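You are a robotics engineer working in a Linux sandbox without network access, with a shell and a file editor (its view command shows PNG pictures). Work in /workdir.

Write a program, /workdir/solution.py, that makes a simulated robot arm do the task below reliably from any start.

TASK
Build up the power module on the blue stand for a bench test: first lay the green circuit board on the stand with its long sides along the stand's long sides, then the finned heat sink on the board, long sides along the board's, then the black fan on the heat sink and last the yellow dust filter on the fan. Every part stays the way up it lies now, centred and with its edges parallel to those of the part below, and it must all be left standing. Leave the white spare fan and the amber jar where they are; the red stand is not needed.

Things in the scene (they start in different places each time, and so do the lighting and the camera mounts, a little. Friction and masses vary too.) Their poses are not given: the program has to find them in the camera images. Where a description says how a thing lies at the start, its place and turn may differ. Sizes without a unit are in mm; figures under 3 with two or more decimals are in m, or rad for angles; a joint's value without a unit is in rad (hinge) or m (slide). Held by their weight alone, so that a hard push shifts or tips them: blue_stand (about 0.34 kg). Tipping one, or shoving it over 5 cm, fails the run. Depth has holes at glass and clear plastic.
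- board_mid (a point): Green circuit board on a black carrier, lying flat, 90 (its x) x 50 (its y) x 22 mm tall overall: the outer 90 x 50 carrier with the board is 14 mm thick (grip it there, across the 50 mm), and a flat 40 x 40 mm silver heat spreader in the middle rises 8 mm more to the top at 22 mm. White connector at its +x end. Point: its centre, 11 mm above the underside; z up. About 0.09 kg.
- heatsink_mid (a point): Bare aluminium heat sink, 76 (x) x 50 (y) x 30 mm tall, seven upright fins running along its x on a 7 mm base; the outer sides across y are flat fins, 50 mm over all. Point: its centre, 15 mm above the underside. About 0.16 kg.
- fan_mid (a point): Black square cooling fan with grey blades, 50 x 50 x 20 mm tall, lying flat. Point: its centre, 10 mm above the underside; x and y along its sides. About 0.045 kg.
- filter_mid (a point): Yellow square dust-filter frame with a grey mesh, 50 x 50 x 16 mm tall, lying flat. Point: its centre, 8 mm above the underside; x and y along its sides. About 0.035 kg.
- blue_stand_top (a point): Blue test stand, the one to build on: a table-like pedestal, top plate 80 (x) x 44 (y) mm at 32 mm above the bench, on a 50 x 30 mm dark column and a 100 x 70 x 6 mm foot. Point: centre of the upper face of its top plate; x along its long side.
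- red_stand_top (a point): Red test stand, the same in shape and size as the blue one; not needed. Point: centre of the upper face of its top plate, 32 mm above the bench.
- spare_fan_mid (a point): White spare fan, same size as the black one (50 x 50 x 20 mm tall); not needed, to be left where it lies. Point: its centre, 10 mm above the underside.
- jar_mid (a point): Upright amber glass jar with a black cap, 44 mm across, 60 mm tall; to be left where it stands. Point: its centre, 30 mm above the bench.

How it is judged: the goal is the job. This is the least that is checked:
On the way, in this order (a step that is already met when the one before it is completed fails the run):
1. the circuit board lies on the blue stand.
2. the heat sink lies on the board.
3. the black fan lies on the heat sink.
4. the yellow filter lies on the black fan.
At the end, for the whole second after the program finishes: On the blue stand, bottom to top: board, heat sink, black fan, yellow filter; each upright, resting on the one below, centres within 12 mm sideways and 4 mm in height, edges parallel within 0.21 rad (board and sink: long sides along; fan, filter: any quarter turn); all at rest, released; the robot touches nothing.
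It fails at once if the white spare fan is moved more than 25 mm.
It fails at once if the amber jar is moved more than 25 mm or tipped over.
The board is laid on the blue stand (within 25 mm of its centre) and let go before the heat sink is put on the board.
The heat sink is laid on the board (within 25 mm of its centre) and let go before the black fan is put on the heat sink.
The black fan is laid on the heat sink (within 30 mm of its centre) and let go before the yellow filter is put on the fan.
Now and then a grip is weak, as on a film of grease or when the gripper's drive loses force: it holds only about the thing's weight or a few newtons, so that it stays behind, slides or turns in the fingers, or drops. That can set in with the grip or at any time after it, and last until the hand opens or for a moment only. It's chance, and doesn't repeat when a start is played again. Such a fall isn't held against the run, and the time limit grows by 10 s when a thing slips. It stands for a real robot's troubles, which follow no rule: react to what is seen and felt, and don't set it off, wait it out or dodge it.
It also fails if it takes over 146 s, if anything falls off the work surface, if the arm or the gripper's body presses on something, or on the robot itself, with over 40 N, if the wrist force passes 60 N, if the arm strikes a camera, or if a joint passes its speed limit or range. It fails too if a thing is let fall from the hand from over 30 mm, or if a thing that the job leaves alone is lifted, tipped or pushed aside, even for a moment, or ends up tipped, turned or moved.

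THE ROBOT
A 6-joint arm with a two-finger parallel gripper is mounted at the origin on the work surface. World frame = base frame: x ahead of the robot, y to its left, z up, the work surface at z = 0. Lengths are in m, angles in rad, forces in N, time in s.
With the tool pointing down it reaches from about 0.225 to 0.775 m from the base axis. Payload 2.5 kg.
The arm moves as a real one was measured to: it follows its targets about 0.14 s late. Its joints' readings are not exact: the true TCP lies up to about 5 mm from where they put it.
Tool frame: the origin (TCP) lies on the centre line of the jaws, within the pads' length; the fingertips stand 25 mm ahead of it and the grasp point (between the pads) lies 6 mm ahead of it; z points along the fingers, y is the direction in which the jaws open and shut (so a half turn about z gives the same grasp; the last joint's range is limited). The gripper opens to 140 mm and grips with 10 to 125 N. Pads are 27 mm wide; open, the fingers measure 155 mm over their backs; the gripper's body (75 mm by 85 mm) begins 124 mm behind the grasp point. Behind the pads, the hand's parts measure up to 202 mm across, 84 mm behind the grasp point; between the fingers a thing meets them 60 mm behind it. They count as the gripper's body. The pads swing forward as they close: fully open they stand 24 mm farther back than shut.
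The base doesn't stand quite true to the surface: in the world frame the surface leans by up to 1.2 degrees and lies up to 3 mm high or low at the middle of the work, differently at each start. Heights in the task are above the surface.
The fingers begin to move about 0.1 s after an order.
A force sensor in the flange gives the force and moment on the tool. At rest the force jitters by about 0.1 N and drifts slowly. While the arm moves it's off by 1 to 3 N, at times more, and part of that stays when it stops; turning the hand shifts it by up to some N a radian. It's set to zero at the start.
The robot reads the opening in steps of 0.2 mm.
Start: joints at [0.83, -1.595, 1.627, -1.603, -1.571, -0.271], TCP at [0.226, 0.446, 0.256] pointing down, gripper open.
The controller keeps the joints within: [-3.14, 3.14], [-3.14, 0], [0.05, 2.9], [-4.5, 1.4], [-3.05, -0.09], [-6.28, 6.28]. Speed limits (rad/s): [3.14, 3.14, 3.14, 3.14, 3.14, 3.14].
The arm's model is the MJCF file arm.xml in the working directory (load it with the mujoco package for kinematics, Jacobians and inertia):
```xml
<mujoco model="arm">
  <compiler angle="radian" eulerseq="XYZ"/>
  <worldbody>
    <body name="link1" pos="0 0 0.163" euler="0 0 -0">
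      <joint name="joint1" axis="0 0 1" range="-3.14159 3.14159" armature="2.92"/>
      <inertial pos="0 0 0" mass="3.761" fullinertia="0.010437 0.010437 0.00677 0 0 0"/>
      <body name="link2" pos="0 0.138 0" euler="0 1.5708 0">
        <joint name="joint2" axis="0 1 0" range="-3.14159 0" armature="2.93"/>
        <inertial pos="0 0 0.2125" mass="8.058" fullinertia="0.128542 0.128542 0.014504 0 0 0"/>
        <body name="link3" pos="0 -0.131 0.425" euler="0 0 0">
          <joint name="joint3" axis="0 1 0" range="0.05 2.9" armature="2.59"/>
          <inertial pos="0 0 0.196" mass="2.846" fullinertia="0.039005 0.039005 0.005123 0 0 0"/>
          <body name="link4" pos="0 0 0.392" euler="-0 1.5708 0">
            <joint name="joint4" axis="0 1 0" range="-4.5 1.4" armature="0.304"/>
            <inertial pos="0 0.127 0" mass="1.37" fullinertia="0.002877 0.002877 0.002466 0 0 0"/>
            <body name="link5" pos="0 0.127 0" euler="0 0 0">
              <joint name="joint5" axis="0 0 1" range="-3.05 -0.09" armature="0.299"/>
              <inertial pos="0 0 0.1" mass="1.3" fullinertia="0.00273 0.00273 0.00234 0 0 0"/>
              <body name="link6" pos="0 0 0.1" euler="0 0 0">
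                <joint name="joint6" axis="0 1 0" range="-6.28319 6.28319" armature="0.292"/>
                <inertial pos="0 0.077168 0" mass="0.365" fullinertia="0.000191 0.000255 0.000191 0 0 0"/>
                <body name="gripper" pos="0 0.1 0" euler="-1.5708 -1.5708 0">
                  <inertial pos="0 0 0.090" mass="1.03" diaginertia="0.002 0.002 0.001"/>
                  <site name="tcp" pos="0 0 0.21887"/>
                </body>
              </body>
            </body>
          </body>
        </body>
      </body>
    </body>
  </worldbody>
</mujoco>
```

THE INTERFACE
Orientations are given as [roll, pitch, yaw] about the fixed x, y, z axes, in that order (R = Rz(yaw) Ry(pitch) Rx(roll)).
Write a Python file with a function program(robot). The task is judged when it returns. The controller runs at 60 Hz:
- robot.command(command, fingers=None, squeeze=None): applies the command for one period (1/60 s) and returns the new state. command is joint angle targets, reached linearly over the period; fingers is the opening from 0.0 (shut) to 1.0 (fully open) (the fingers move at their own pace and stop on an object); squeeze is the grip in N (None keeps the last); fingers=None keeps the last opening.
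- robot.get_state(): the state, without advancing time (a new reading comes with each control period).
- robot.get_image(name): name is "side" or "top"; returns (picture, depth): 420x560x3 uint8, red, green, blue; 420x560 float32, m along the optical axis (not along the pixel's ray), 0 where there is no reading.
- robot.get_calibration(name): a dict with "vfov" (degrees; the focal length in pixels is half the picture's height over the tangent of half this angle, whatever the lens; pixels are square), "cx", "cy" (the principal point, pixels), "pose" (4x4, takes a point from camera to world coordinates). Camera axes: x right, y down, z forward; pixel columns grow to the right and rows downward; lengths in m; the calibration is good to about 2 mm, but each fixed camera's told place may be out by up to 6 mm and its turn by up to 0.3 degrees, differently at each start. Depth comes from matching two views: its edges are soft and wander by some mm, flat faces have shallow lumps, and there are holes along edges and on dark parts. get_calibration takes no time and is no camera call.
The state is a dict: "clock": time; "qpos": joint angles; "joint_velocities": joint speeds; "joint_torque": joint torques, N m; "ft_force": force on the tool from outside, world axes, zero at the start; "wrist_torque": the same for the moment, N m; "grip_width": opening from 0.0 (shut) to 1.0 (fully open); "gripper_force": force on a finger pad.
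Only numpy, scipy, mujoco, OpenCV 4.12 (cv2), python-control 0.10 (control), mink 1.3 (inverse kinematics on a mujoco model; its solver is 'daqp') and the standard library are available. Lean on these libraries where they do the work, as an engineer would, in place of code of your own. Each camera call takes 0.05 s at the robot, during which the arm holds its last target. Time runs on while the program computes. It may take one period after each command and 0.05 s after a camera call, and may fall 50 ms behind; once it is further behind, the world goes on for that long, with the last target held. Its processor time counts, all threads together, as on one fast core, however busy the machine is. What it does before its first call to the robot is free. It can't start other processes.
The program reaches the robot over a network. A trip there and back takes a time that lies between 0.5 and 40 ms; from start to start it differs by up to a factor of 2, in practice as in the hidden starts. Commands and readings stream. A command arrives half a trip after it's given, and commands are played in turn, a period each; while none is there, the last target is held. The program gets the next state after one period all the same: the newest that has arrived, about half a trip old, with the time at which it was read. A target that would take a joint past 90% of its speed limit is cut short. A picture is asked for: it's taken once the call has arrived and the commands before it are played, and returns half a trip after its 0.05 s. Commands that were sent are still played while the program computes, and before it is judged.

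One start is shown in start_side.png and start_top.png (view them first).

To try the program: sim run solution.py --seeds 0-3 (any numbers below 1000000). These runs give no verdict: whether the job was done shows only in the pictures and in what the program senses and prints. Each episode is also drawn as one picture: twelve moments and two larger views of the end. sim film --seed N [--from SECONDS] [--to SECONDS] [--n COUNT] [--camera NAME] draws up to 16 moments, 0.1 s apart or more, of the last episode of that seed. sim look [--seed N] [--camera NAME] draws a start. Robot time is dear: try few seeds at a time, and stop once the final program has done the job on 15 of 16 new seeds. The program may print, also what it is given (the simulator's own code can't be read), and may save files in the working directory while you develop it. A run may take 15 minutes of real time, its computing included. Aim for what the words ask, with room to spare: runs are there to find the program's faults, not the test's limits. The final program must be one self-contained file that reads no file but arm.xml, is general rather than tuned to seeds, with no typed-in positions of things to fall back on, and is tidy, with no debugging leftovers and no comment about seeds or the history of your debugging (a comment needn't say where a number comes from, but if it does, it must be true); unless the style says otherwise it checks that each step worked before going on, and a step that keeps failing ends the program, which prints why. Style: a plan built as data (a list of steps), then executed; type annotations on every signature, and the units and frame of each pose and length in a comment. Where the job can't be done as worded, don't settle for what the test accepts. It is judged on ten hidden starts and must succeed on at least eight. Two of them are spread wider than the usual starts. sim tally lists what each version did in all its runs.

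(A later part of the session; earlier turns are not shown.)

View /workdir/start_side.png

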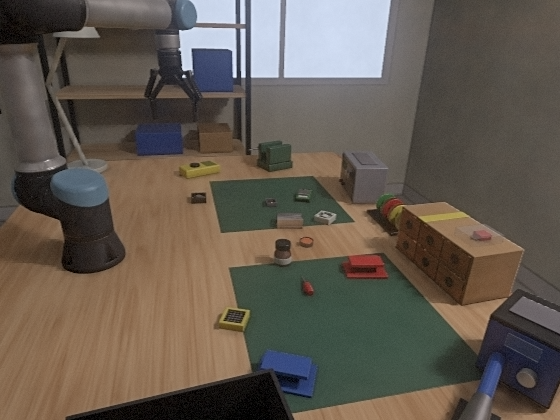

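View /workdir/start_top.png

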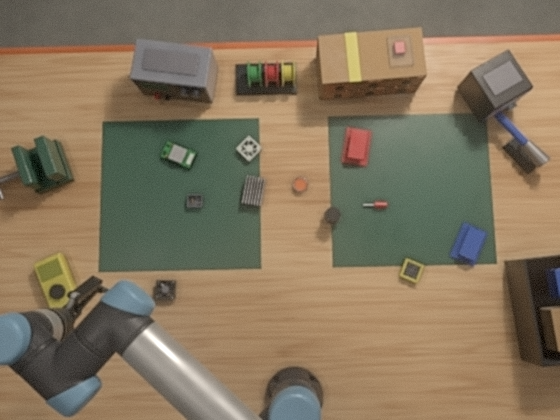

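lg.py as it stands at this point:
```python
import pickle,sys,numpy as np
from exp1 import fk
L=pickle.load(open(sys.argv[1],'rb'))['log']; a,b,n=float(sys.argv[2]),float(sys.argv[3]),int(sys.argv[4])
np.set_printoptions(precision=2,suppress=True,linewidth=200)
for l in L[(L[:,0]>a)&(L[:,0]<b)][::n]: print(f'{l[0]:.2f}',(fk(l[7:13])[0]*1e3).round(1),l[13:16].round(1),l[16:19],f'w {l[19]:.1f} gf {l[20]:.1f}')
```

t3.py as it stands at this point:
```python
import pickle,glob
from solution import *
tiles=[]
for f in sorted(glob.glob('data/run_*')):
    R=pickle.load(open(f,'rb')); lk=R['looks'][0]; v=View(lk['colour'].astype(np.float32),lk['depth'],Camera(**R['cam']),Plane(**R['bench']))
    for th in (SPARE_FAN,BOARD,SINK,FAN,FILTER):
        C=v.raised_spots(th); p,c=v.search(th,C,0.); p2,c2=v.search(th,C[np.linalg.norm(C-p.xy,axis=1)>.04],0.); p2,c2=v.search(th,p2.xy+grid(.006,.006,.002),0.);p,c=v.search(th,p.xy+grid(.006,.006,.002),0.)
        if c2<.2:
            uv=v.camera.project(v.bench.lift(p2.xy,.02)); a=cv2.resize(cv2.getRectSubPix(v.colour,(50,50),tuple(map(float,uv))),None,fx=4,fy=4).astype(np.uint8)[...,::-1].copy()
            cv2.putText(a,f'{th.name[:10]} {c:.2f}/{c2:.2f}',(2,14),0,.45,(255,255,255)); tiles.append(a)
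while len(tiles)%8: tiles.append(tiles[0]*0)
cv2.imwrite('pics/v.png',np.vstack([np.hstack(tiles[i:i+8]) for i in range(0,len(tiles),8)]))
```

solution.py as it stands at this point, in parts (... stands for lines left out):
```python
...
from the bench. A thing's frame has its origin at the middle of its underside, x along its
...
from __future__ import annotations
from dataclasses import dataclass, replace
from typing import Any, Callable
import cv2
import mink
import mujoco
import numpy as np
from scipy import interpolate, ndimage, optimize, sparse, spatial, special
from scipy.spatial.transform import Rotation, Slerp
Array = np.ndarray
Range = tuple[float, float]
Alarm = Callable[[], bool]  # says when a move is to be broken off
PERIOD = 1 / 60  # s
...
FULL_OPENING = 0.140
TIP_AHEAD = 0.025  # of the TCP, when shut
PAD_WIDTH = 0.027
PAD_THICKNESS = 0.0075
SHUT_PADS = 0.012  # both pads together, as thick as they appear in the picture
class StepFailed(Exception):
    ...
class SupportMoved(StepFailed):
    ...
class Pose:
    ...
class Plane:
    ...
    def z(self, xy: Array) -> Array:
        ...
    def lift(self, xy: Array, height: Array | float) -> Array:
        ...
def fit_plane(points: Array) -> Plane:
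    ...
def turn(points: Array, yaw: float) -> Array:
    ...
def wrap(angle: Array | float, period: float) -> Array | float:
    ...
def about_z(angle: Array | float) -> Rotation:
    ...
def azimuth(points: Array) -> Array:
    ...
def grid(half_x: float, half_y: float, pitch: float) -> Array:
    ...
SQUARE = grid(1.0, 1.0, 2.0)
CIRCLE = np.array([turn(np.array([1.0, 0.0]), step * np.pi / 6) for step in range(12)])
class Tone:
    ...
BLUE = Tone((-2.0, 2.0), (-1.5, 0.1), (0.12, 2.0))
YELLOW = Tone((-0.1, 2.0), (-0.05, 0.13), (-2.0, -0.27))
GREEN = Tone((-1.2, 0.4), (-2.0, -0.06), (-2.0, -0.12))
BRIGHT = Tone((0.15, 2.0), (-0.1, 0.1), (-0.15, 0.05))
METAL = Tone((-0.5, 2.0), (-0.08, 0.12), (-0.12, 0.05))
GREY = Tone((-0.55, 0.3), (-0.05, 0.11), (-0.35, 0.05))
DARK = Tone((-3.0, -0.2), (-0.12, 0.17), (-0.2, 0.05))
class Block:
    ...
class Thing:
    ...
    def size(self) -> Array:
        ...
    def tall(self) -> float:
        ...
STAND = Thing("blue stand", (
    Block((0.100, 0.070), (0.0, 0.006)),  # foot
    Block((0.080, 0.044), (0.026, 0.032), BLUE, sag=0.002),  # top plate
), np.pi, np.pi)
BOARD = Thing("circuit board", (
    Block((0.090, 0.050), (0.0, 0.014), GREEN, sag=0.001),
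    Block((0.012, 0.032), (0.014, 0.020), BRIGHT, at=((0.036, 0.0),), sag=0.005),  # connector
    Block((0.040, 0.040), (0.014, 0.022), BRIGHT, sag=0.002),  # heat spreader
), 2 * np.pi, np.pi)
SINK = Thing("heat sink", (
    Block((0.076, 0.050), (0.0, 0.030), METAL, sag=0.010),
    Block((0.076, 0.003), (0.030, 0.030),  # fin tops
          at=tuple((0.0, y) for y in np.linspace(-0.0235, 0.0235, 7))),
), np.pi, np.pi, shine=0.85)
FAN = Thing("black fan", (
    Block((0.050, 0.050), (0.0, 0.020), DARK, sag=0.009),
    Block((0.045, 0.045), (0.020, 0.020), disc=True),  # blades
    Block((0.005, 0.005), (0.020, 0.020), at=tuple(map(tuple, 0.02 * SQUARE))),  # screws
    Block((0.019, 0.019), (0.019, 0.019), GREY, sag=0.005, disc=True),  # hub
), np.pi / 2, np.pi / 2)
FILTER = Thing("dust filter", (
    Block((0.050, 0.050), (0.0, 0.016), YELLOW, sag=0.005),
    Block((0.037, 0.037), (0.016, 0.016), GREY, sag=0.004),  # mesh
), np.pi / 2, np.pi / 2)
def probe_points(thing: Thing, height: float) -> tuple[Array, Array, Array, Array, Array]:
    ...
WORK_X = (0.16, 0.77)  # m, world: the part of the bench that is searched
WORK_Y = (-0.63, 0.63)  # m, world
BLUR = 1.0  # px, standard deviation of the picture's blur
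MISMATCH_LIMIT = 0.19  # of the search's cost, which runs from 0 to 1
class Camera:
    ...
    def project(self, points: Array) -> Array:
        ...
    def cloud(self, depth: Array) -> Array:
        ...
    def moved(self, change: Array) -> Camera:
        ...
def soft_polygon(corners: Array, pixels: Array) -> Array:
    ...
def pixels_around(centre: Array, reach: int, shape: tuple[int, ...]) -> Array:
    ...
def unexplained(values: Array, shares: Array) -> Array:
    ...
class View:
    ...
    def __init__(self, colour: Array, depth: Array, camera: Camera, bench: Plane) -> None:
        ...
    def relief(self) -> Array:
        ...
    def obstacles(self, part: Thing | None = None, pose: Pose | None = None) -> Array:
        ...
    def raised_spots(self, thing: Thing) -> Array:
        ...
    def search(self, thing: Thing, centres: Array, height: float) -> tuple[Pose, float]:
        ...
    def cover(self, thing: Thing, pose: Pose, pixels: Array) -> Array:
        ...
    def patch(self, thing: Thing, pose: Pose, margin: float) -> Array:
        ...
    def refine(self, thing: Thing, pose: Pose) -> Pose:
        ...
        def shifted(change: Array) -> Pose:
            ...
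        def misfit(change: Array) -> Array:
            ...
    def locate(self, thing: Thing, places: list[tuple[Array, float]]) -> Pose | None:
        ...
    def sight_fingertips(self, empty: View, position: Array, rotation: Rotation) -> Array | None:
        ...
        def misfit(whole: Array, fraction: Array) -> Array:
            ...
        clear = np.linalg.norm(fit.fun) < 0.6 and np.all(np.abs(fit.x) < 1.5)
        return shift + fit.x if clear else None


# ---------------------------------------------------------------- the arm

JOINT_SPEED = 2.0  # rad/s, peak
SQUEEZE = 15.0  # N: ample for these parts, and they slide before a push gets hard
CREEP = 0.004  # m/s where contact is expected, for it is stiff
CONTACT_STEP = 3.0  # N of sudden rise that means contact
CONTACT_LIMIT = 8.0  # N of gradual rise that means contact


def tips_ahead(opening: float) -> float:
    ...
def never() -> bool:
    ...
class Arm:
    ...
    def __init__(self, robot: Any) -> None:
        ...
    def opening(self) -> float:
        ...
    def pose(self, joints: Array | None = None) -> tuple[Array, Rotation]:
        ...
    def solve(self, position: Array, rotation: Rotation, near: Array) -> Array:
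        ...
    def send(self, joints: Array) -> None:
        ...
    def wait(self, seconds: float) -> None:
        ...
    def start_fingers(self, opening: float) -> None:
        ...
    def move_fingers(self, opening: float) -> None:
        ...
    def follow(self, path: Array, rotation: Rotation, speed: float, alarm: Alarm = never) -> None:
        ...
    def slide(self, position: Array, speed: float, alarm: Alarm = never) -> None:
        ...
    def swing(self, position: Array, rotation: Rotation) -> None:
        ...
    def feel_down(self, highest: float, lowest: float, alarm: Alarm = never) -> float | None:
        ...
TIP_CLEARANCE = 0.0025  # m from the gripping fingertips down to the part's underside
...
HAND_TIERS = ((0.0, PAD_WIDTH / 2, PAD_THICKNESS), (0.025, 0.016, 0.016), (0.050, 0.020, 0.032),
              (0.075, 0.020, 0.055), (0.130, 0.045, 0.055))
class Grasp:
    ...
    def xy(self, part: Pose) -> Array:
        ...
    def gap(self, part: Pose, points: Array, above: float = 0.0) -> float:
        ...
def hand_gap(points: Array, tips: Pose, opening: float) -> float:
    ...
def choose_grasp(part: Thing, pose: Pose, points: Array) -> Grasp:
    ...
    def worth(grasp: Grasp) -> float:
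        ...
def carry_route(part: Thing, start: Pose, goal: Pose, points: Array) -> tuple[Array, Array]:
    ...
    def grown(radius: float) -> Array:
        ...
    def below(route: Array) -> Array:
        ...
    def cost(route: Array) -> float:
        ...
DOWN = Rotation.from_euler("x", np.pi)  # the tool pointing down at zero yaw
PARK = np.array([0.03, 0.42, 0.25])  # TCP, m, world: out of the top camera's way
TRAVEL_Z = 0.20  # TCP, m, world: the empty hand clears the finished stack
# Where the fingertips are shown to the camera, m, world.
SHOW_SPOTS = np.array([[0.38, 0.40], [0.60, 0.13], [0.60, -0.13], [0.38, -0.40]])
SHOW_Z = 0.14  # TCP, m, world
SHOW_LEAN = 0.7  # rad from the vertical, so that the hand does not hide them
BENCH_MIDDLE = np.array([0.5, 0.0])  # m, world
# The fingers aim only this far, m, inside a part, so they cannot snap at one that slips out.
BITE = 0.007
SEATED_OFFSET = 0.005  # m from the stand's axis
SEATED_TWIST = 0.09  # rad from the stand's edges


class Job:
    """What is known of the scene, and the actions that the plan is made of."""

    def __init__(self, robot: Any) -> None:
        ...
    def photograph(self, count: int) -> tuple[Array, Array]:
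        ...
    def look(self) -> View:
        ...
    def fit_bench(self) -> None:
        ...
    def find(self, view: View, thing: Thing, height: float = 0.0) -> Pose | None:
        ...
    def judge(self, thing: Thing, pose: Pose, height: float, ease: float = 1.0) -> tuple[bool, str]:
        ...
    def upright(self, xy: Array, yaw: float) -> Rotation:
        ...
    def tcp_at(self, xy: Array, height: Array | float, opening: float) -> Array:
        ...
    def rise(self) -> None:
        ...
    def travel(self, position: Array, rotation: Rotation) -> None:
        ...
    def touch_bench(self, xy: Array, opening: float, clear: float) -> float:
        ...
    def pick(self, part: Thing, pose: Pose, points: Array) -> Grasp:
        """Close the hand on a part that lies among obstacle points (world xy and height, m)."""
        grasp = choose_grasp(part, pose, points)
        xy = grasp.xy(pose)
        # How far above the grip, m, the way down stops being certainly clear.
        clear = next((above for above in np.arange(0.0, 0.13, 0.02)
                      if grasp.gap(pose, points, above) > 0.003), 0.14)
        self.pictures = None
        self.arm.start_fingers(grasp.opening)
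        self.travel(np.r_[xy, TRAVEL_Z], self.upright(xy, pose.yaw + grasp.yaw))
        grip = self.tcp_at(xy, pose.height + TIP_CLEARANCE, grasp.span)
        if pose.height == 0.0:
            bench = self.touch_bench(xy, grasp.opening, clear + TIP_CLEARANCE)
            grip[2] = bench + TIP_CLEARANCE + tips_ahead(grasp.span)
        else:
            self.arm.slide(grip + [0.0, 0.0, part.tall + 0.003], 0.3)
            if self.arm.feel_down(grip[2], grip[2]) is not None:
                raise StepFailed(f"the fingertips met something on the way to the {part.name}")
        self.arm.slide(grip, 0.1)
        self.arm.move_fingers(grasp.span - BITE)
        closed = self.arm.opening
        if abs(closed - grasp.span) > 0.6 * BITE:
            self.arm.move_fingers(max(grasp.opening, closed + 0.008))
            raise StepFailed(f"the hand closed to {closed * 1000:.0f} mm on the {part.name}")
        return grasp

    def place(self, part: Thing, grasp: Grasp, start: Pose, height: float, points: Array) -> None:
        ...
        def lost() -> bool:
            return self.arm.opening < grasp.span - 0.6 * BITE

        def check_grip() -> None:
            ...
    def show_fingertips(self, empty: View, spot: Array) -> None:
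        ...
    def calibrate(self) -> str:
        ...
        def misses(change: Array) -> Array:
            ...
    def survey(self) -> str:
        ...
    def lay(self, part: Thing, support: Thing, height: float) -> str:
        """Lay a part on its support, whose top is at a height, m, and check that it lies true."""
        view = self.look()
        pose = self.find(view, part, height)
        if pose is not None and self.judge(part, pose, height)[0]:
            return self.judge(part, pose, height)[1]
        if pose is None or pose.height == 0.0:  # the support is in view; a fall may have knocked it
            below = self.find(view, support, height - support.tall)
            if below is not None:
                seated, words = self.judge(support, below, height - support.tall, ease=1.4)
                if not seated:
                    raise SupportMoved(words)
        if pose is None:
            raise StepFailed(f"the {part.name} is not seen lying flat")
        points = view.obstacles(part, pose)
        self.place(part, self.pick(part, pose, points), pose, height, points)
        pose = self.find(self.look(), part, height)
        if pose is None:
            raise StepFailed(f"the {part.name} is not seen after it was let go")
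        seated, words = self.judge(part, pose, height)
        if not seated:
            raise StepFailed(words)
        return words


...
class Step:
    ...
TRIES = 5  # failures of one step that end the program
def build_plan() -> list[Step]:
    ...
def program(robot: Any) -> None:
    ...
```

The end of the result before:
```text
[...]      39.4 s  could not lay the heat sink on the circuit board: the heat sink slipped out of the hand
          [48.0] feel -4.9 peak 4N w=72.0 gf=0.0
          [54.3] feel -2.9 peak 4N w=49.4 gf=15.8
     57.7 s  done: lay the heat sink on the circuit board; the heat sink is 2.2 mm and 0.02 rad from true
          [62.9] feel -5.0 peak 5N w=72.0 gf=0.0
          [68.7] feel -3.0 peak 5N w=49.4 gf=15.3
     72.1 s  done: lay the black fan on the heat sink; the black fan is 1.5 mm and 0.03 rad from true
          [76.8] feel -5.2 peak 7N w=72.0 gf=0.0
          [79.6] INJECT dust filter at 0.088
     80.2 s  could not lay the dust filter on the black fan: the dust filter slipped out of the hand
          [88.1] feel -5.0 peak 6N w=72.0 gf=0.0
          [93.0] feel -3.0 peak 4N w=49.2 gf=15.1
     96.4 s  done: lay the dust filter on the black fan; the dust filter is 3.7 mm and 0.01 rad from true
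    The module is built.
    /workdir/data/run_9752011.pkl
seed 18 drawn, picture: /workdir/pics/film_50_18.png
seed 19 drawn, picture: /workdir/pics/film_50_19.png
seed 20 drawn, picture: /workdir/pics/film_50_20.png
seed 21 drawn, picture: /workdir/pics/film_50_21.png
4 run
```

```bash
cd /workdir; python - <<'E'
import pickle,numpy as np,cv2
from solution import *
t=[]
for f,ks in (('9705422',[-1]),('9744793',[1,4,5,6]),('9757260',[4,6])):
  R=pickle.load(open(f'data/run_{f}.pkl','rb')); print([round(l['t']) for l in R['looks']])
  for k in ks:
    lk=R['looks'][k]; v=View(lk['colour'].astype(np.float32),lk['depth'],Camera(**R['cam']),Plane(**R['bench'])); uv=tuple(map(float,v.camera.project(np.r_[R['stand']['xy'],.04])))
    c=cv2.getRectSubPix(v.colour,(70,70),uv).astype(np.uint8)[...,::-1]; d=cv2.getRectSubPix(v.features[...,0].copy(),(70,70),uv)
    t.append(cv2.resize(np.vstack([c,cv2.applyColorMap(np.clip(d/.12*255,0,255).astype(np.uint8),cv2.COLORMAP_TURBO)]),None,fx=4,fy=4,interpolation=cv2.INTER_CUBIC))
cv2.imwrite('pics/v.png',np.hstack(t))
E
python lg.py data/run_9744793.pkl 69.6 71 4
```

View /workdir/pics/v.png

View /workdir/pics/film_50_20.png

```text
[1, 28, 30, 31, 33]
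[1, 26, 39, 54, 65, 73, 85, 97]
[1, 31, 40, 57, 70, 85, 98, 110]
69.62 [486.4 -93.3 114.1] [1.9 0.3 0.4] [ 0.02  0.04 -0.06] w 72.0 gf 0.0
69.68 [486.4 -93.3 113.3] [1.9 0.2 0.3] [ 0.01  0.04 -0.05] w 72.0 gf 0.0
69.75 [486.4 -93.3 112.5] [1.5 1.  0.3] [ 0.01  0.05 -0.06] w 72.0 gf 0.0
69.82 [486.4 -93.3 111.7] [1.9 0.4 0.8] [ 0.02  0.04 -0.05] w 72.0 gf 0.0
69.88 [486.4 -93.3 110.9] [1.6 0.8 0.9] [ 0.02  0.04 -0.05] w 72.0 gf 0.0
69.95 [486.4 -93.3 110.3] [1.8 0.7 0.3] [ 0.03  0.05 -0.06] w 72.0 gf 0.0
70.02 [486.4 -93.3 110. ] [2.  0.6 0.6] [ 0.02  0.05 -0.07] w 72.0 gf 0.0
70.08 [486.4 -93.3 109.8] [2.  0.8 0.6] [ 0.03  0.04 -0.07] w 72.0 gf 0.0
70.15 [486.4 -93.3 109.8] [1.8 1.  0.9] [ 0.03  0.05 -0.07] w 72.0 gf 0.0
70.22 [486.4 -93.3 109.8] [1.8 1.  0.9] [ 0.02  0.05 -0.07] w 72.0 gf 0.0
70.28 [486.5 -93.4 109.8] [1.7 1.2 7.5] [ 0.17  0.21 -0.08] w 60.1 gf 12.1
70.35 [486.6 -93.4 110. ] [1.4 1.3 3.6] [ 0.07  0.15 -0.07] w 59.9 gf 12.0
70.42 [486.6 -93.4 110. ] [1.7 1.4 3.2] [ 0.07  0.15 -0.07] w 59.9 gf 12.0
70.48 [486.5 -93.4 109.9] [2.1 1.3 0.3] [0.01 0.01 0.04] w 49.0 gf 23.7
70.55 [486.5 -93.4 109.9] [1.7 0.7 0.5] [ 0.03  0.06 -0.08] w 51.3 gf 0.0
70.62 [486.4 -93.3 109.8] [1.7 0.9 0.4] [ 0.02  0.05 -0.07] w 67.1 gf 0.0
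70.68 [486.4 -93.3 109.8] [1.7 0.6 0.5] [ 0.02  0.05 -0.07] w 72.0 gf 0.0
70.75 [486.4 -93.3 109.8] [1.7 1.  0.4] [ 0.02  0.04 -0.06] w 72.0 gf 0.0
70.82 [486.4 -93.3 109.8] [2.  1.  0.3] [ 0.03  0.05 -0.07] w 72.0 gf 0.0
70.88 [486.4 -93.3 109.9] [ 1.7  1.3 -0. ] [ 0.01  0.06 -0.07] w 72.0 gf 0.0
70.95 [486.3 -93.3 111.1] [ 1.5  0.5 -1.2] [ 0.01  0.03 -0.07] w 72.0 gf 0.0
```

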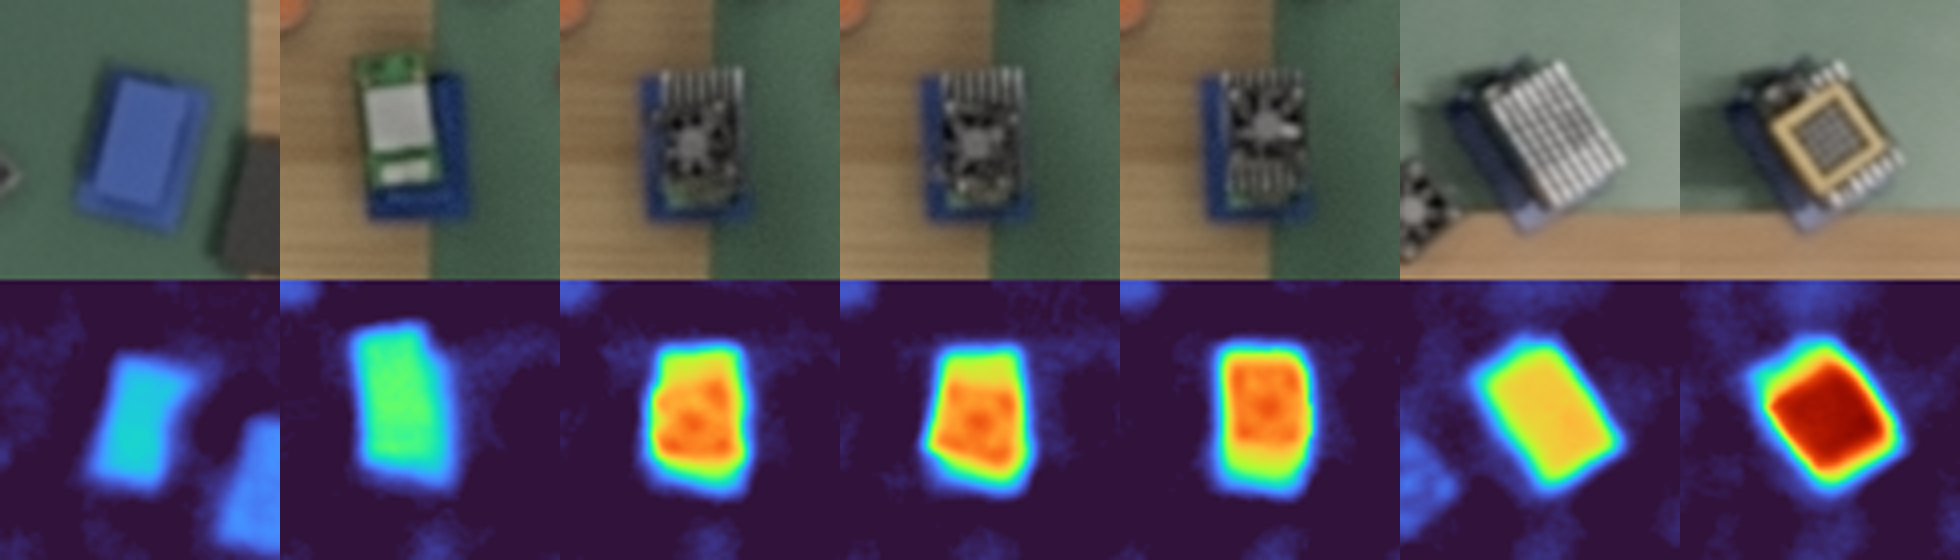

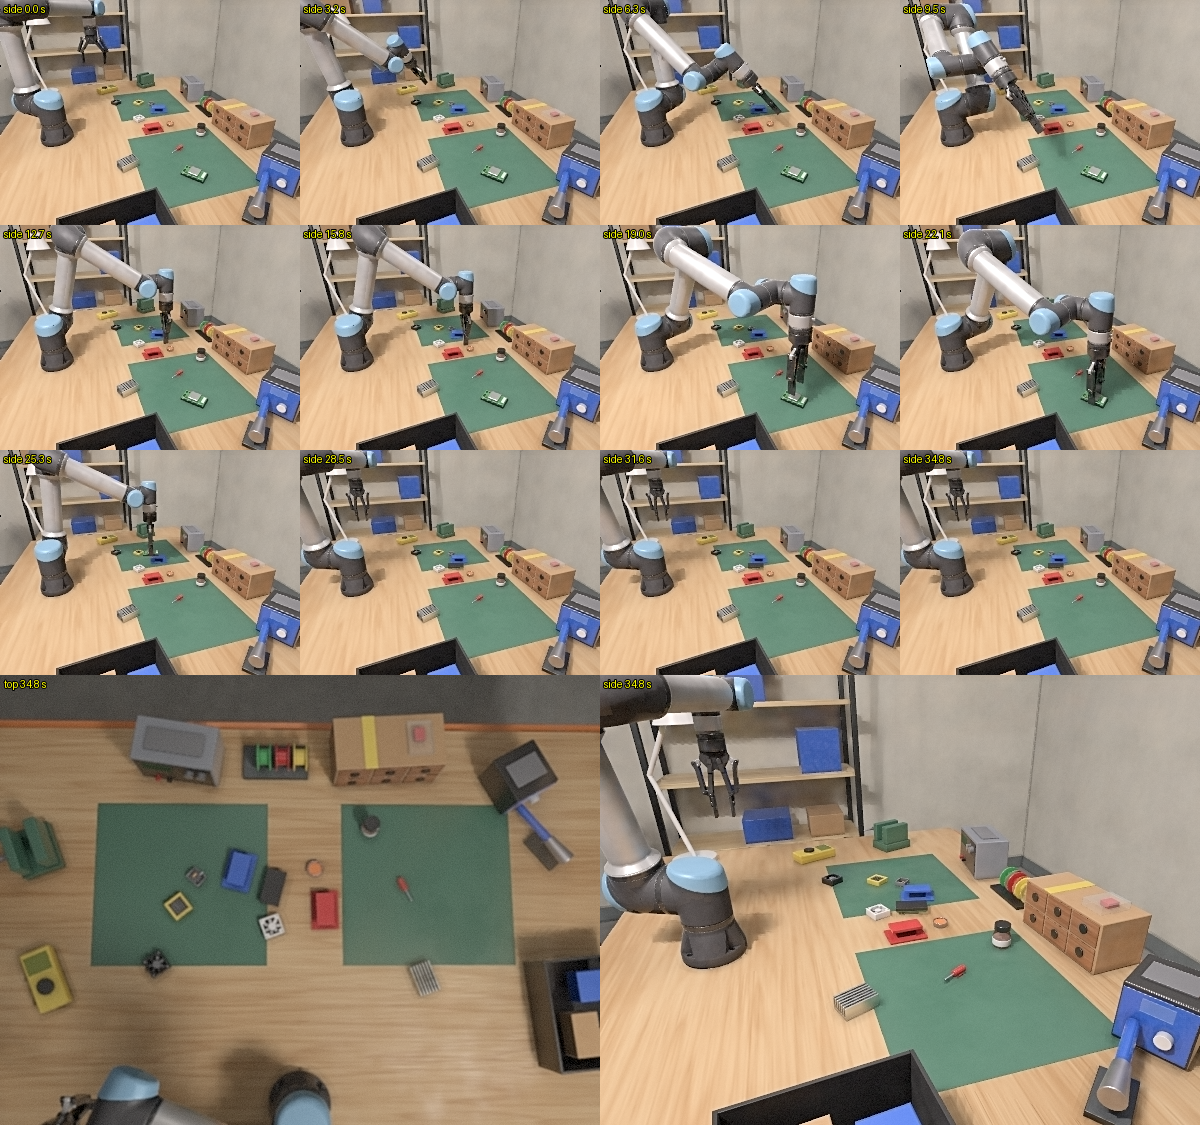

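```bash
cd /workdir; python - <<'E'
s=open('solution.py').read()
def rep(a,b):
    global s
    assert s.count(a)==1,a
    s=s.replace(a,b)
rep('''        closed = self.arm.opening
        if abs(closed - grasp.span) > 0.6 * BITE:
''','''        if self.arm.opening > grasp.span + SPAN_TOLERANCE:  # it may still be turning square
            self.arm.wait(0.4)
        closed = self.arm.opening
        if abs(closed - grasp.span) > SPAN_TOLERANCE:
''')
rep("grasp.span - 0.6 * BITE","grasp.span - SPAN_TOLERANCE")
rep("BITE = 0.007\n","BITE = 0.007\nSPAN_TOLERANCE = 0.004  # m between the opening and the width of a part that is held\n")
rep("# N: ample for these parts, and they slide before a push gets hard","# N: ample for parts this light")
rep('''        if pose is not None and self.judge(part, pose, height)[0]:
            return self.judge(part, pose, height)[1]
''','''        if pose is not None:
            seated, words = self.judge(part, pose, height)
            if seated:
                return words
''')
open('solution.py','w').write(s)
E
python -m pyflakes solution.py 2>&1 | head; awk 'length>100' solution.py; sim run solution.py --seeds 100-107
```

```text
seed 100: ran (84.43 s, 3.95 s of it while the program computed)
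  peaks (forces smoothed over 0.04 s; joint_speed as a share of its limit): {'wrist_N': 5.7, 'joint_speed': 0.62}
  printed:
      8.4 s  done: calibrate the camera; 4 sightings of the fingertips agree
     16.8 s  done: survey the stand; it stands at [0.657 0.245] m
     31.2 s  done: lay the circuit board on the blue stand; the circuit board is 1.5 mm and 0.01 rad from true
     37.5 s  could not lay the heat sink on the circuit board: the heat sink slipped out of the hand
     54.1 s  done: lay the heat sink on the circuit board; the heat sink is 1.0 mm and 0.00 rad from true
     69.0 s  done: lay the black fan on the heat sink; the black fan is 1.8 mm and 0.01 rad from true
     82.9 s  done: lay the dust filter on the black fan; the dust filter is 1.6 mm and 0.01 rad from true
    The module is built.
seed 101: ran (78.23 s, 3.43 s of it while the program computed)
  peaks (forces smoothed over 0.04 s; joint_speed as a share of its limit): {'wrist_N': 7.92, 'joint_speed': 0.61}
  printed:
      8.5 s  done: calibrate the camera; 4 sightings of the fingertips agree
     17.8 s  done: survey the stand; it stands at [0.483 0.348] m
     33.2 s  done: lay the circuit board on the blue stand; the circuit board is 2.0 mm and 0.01 rad from true
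     47.9 s  done: lay the heat sink on the circuit board; the heat sink is 2.4 mm and 0.01 rad from true
     64.1 s  done: lay the black fan on the heat sink; the black fan is 2.7 mm and 0.01 rad from true
     76.7 s  done: lay the dust filter on the black fan; the dust filter is 0.3 mm and 0.01 rad from true
    The module is built.
seed 102: ran (78.53 s, 3.4 s of it while the program computed)
  peaks (forces smoothed over 0.04 s; joint_speed as a share of its limit): {'wrist_N': 6.02, 'joint_speed': 0.62}
  printed:
      8.4 s  done: calibrate the camera; 4 sightings of the fingertips agree
     16.9 s  done: survey the stand; it stands at [ 0.614 -0.349] m
     31.2 s  done: lay the circuit board on the blue stand; the circuit board is 2.0 mm and 0.03 rad from true
     47.9 s  done: lay the heat sink on the circuit board; the heat sink is 1.4 mm and 0.01 rad from true
     62.4 s  done: lay the black fan on the heat sink; the black fan is 1.7 mm and 0.01 rad from true
     76.9 s  done: lay the dust filter on the black fan; the dust filter is 3.4 mm and 0.01 rad from true
    The module is built.
seed 103: ran (87.45 s, 3.94 s of it while the program computed)
  peaks (forces smoothed over 0.04 s; joint_speed as a share of its limit): {'wrist_N': 6.4, 'joint_speed': 0.62}
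  printed:
      8.4 s  done: calibrate the camera; 4 sightings of the fingertips agree
     17.4 s  done: survey the stand; it stands at [ 0.676 -0.108] m
     23.6 s  could not lay the circuit board on the blue stand: the circuit board slipped out of the hand
     42.5 s  done: lay the circuit board on the blue stand; the circuit board is 1.8 mm and 0.00 rad from true
     57.7 s  done: lay the heat sink on the circuit board; the heat sink is 1.2 mm and 0.02 rad from true
     72.2 s  done: lay the black fan on the heat sink; the black fan is 2.1 mm and 0.02 rad from true
     85.9 s  done: lay the dust filter on the black fan; the dust filter is 1.2 mm and 0.01 rad from true
    The module is built.
seed 104: ran (74.78 s, 3.58 s of it while the program computed)
  peaks (forces smoothed over 0.04 s; joint_speed as a share of its limit): {'wrist_N': 7.31, 'joint_speed': 0.54}
  printed:
      8.3 s  done: calibrate the camera; 4 sightings of the fingertips agree
     17.1 s  done: survey the stand; it stands at [0.479 0.237] m
     29.7 s  done: lay the circuit board on the blue stand; the circuit board is 0.1 mm and 0.00 rad from true
     46.4 s  done: lay the heat sink on the circuit board; the heat sink is 0.6 mm and 0.00 rad from true
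     61.0 s  done: lay the black fan on the heat sink; the black fan is 3.0 mm and 0.00 rad from true
     73.2 s  done: lay the dust filter on the black fan; the dust filter is 2.2 mm and 0.01 rad from true
    The module is built.
seed 105: ran (75.63 s, 3.41 s of it while the program computed)
  peaks (forces smoothed over 0.04 s; joint_speed as a share of its limit): {'wrist_N': 6.78, 'joint_speed': 0.62}
  printed:
      8.3 s  done: calibrate the camera; 4 sightings of the fingertips agree
     15.9 s  done: survey the stand; it stands at [ 0.492 -0.183] m
     30.6 s  done: lay the circuit board on the blue stand; the circuit board is 1.6 mm and 0.01 rad from true
     46.2 s  done: lay the heat sink on the circuit board; the heat sink is 4.6 mm and 0.01 rad from true
     60.9 s  done: lay the black fan on the heat sink; the black fan is 1.1 mm and 0.03 rad from true
     74.0 s  done: lay the dust filter on the black fan; the dust filter is 1.2 mm and 0.01 rad from true
    The module is built.
seed 106: ran (76.74 s, 3.23 s of it while the program computed)
  peaks (forces smoothed over 0.04 s; joint_speed as a share of its limit): {'wrist_N': 7.23, 'joint_speed': 0.55}
  printed:
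      8.3 s  done: calibrate the camera; 4 sightings of the fingertips agree
     16.9 s  done: survey the stand; it stands at [0.474 0.419] m
     32.7 s  done: lay the circuit board on the blue stand; the circuit board is 1.6 mm and 0.01 rad from true
     49.4 s  done: lay the heat sink on the circuit board; the heat sink is 2.4 mm and 0.00 rad from true
     62.0 s  done: lay the black fan on the heat sink; the black fan is 3.2 mm and 0.01 rad from true
     75.2 s  done: lay the dust filter on the black fan; the dust filter is 2.9 mm and 0.02 rad from true
    The module is built.
seed 107: ran (96.33 s, 4.08 s of it while the program computed)
  peaks (forces smoothed over 0.04 s; joint_speed as a share of its limit): {'wrist_N': 5.56, 'joint_speed': 0.63}
  printed:
      8.4 s  done: calibrate the camera; 4 sightings of the fingertips agree
     16.8 s  done: survey the stand; it stands at [ 0.666 -0.05 ] m
     31.0 s  done: lay the circuit board on the blue stand; the circuit board is 1.0 mm and 0.01 rad from true
     48.0 s  could not lay the heat sink on the circuit board: the heat sink is 6.1 mm and 0.00 rad from true
     63.2 s  could not lay the heat sink on the circuit board: the heat sink is 5.1 mm and 0.01 rad from true
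     64.4 s  done: lay the heat sink on the circuit board; the heat sink is 4.4 mm and 0.01 rad from true
     80.2 s  done: lay the black fan on the heat sink; the black fan is 1.6 mm and 0.01 rad from true
     94.8 s  done: lay the dust filter on the black fan; the dust filter is 0.9 mm and 0.01 rad from true
    The module is built.
seed 100 drawn, picture: /workdir/pics/film_58_100.png
seed 101 drawn, picture: /workdir/pics/film_58_101.png
seed 102 drawn, picture: /workdir/pics/film_58_102.png
seed 103 drawn, picture: /workdir/pics/film_58_103.png
seed 104 drawn, picture: /workdir/pics/film_58_104.png
seed 105 drawn, picture: /workdir/pics/film_58_105.png
seed 106 drawn, picture: /workdir/pics/film_58_106.png
seed 107 drawn, picture: /workdir/pics/film_58_107.png
8 run
```

```bash
cd /workdir; cat > ends.py <<'E'
import cv2,sys,glob,numpy as np,subprocess
rows=[]
for s in sys.argv[1:]:
    f=sorted(glob.glob(f'pics/film_*_{s}.png'))[-1]; im=cv2.imread(f); top=im[675:1125,:600]; side=im[675:1125,600:]
    subprocess.run(['sim','look','--seed',s,'--camera','top'],capture_output=True); st=cv2.resize(cv2.imread(f'pics/look_{s}.png'),(600,450))
    d=np.abs(cv2.GaussianBlur(st,(0,0),1.2).astype(float)-cv2.GaussianBlur(top,(0,0),1.2)).max(2); d=np.clip(np.dstack([d*3]*3)+top*.45,0,255).astype(np.uint8)
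    def crop(a,roi):
        b,g,r=[x.astype(float) for x in cv2.split(a)]; m=((r>1.35*b)&(g>1.35*b)&(r<1.2*g)&(r>.95*g)&(r>110)).astype(np.float32)*roi
        m=cv2.blur(m,(21,21)); y,x=np.unravel_index(m.argmax(),m.shape); return x,y
    def bl(a,roi):
        b,g,r=[x.astype(float) for x in cv2.split(a)]; m=cv2.blur(((b>1.3*r)&(b>1.2*g)).astype(np.float32)*roi,(25,25)); y,x=np.unravel_index(m.argmax(),m.shape); return x,y
    roi=np.zeros((450,600)); roi[110:320,70:530]=1; x,y=bl(st,roi)
    roi=np.zeros((450,600)); roi[160:420,170:470]=1; xs,ys=bl(side,roi)
    rows.append(np.hstack([cv2.resize(d[90:330,60:540],(480,240)),cv2.resize(cv2.getRectSubPix(top,(70,70),(float(x),float(y))),(240,240),interpolation=cv2.INTER_CUBIC),cv2.resize(cv2.getRectSubPix(side,(100,100),(float(xs),float(ys-22))),(240,240),interpolation=cv2.INTER_CUBIC)]))
    cv2.putText(rows[-1],s,(4,18),0,.6,(0,255,255),2)
cv2.imwrite('pics/v.png',np.vstack([np.hstack(rows[i:i+2]) for i in range(0,len(rows),2)]))
E
python ends.py $(seq 100 107)
```

View /workdir/pics/v.png

```text
[ WARN:0@0.288] global loadsave.cpp:275 findDecoder imread_('pics/look_100.png'): can't open/read file: check file path/integrity
Traceback (most recent call last):
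  File "/workdir/ends.py", line 5, in <module>
    subprocess.run(['sim','look','--seed',s,'--camera','top'],capture_output=True); st=cv2.resize(cv2.imread(f'pics/look_{s}.png'),(600,450))
                                                                                       ~~~~~~~~~~^^^^^^^^^^^^^^^^^^^^^^^^^^^^^^^^^^^^^^^^^^^^
cv2.error: OpenCV(4.12.0) /io/opencv/modules/imgproc/src/resize.cpp:4208: error: (-215:Assertion failed) !ssize.empty() in function 'resize'
```

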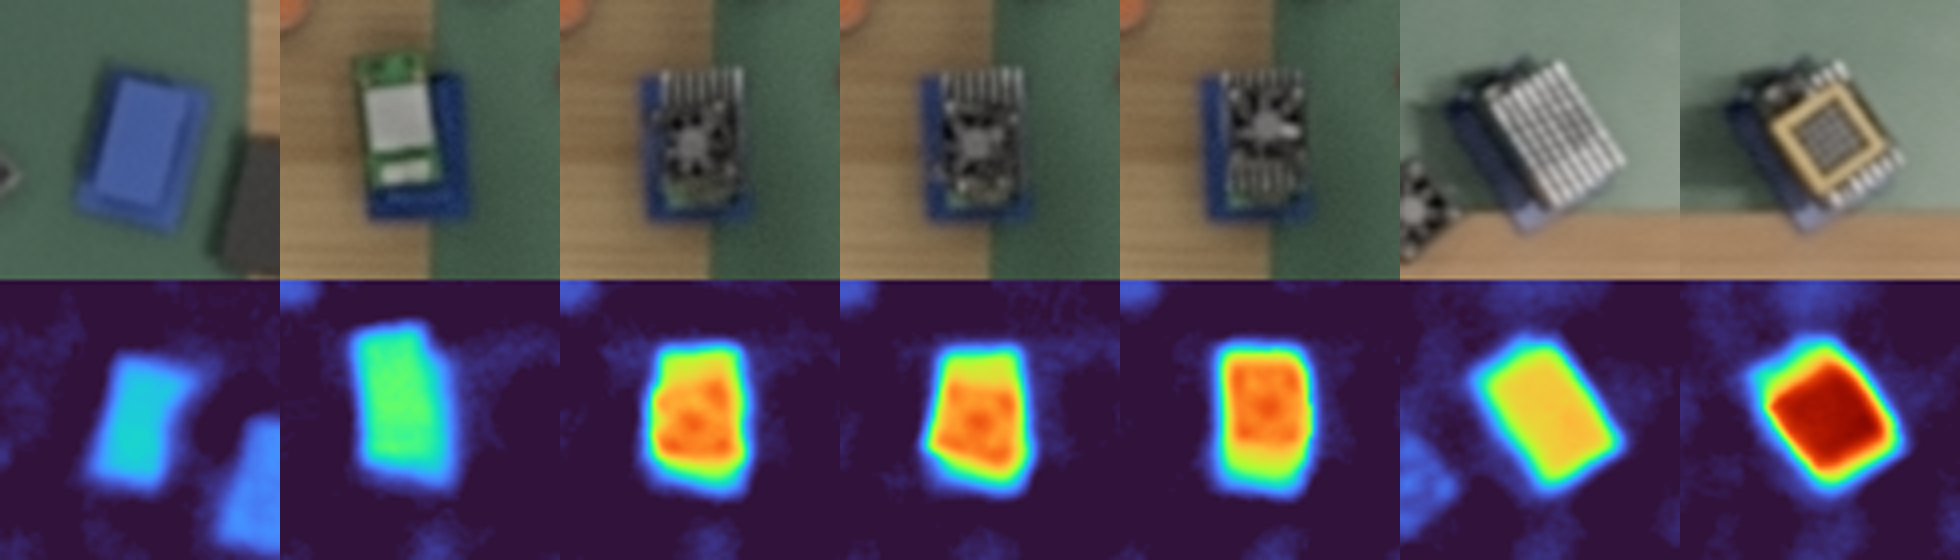

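```bash
cd /workdir; python - <<'E'
s=open('ends.py').read()
s=s.replace("subprocess.run(['sim','look','--seed',s,'--camera','top'],capture_output=True); st=cv2.resize(cv2.imread(f'pics/look_{s}.png'),(600,450))","o=subprocess.run(['sim','look','--seed',s,'--camera','top'],capture_output=True,text=True).stdout.split()[-1]; st=cv2.resize(cv2.imread(o),(600,450))")
open('ends.py','w').write(s)
E
python ends.py $(seq 100 107)
```

View /workdir/pics/v.png

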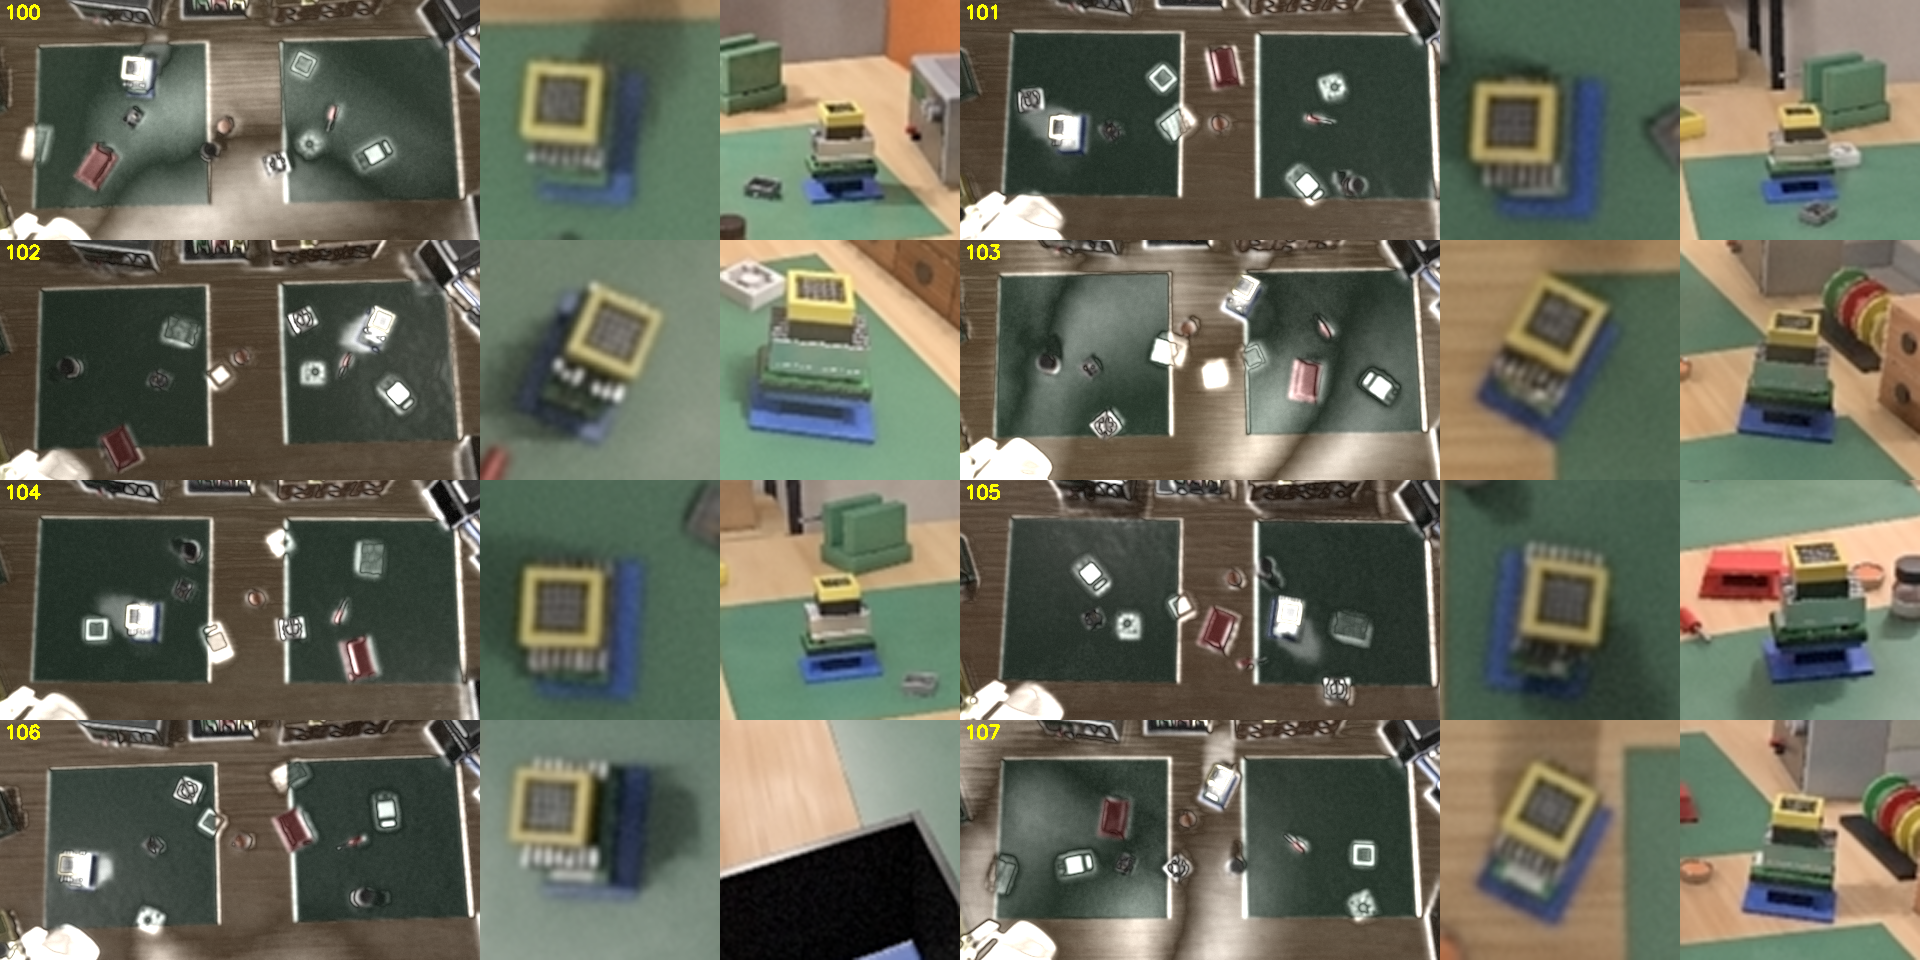

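```bash
cd /workdir; cp solution.py v1.py; (cat solution.py hooks.py; echo "
_bp=build_plan
def build_plan(): return _bp()[:4]
TRIES=2") > dev.py; sim run dev.py --seeds 107 | grep -v feel;  sim run dev.py --seeds 105 | grep -v feel
cat > t4.py <<'E'
import pickle,glob,sys
from solution import *
def ortho(v,th,p,n=150,px=.0008):
    g=np.stack(np.meshgrid((np.arange(n)-n/2+.5)*px,(np.arange(n)-n/2+.5)*px),-1)
    uv=v.camera.project(v.bench.lift(p.xy+turn(g,p.yaw),p.height+th.tall)).astype(np.float32)
    a=cv2.remap(v.colour,uv,None,cv2.INTER_CUBIC).clip(0,255).astype(np.uint8)[...,::-1].copy()
    for c in SQUARE: cv2.circle(a,tuple(int(x) for x in np.round((c*th.size/2/px+n/2-.5)*16)),24,(255,0,255),-1,cv2.LINE_AA,4)
    return a
tiles=[]
for f in sorted(glob.glob('data/run_*'),key=lambda f:__import__('os').path.getmtime(f)):
    R=pickle.load(open(f,'rb'))
    if not R['stand']: continue
    st=Pose(**R['stand']); last=None
    for lk in R['looks']:
        v=View(lk['colour'].astype(np.float32),lk['depth'],Camera(**R['cam']),Plane(**R['bench'])); p=v.locate(SINK,[(st.xy+grid(.02,.02,.005),.054)])
        if p and (last is None or np.linalg.norm(p.xy-last)>.001):
            last=p.xy; e=turn(p.xy-st.xy,-st.yaw)*1e3; a=ortho(v,SINK,Pose(p.xy,st.yaw+wrap(p.yaw-st.yaw,np.pi),.054)); cv2.putText(a,f'{e[0]:.1f} {e[1]:.1f}',(2,12),0,.4,(0,255,255)); tiles.append(a)
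while len(tiles)%8: tiles.append(tiles[0]*0)
cv2.imwrite('pics/v.png',cv2.resize(np.vstack([np.hstack(tiles[i:i+8]) for i in range(0,len(tiles),8)]),None,fx=1.6,fy=1.6))
E
OMP_NUM_THREADS=1 OPENBLAS_NUM_THREADS=1 python t4.py
```

View /workdir/pics/v.png

```text
seed 107: ran (65.08 s, 2.88 s of it while the program computed)
  peaks (forces smoothed over 0.04 s; joint_speed as a share of its limit): {'wrist_N': 4.81, 'joint_speed': 0.61}
  printed:
      8.4 s  done: calibrate the camera; 4 sightings of the fingertips agree
     16.9 s  done: survey the stand; it stands at [ 0.666 -0.051] m
     31.1 s  done: lay the circuit board on the blue stand; the circuit board is 1.0 mm and 0.01 rad from true
     48.0 s  could not lay the heat sink on the circuit board: the heat sink is 6.1 mm and 0.00 rad from true
     63.3 s  done: lay the heat sink on the circuit board; the heat sink is 5.0 mm and 0.01 rad from true
    The module is built.
    /workdir/data/run_85782.pkl
seed 107 drawn, picture: /workdir/pics/film_59_107.png
1 run
seed 105: ran (48.04 s, 2.61 s of it while the program computed)
  peaks (forces smoothed over 0.04 s; joint_speed as a share of its limit): {'wrist_N': 7.96, 'joint_speed': 0.62}
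  printed:
      8.3 s  done: calibrate the camera; 4 sightings of the fingertips agree
     15.9 s  done: survey the stand; it stands at [ 0.492 -0.183] m
     30.6 s  done: lay the circuit board on the blue stand; the circuit board is 1.7 mm and 0.01 rad from true
     46.3 s  done: lay the heat sink on the circuit board; the heat sink is 4.6 mm and 0.01 rad from true
    The module is built.
    /workdir/data/run_153507.pkl
seed 105 drawn, picture: /workdir/pics/film_60_105.png
1 run
```

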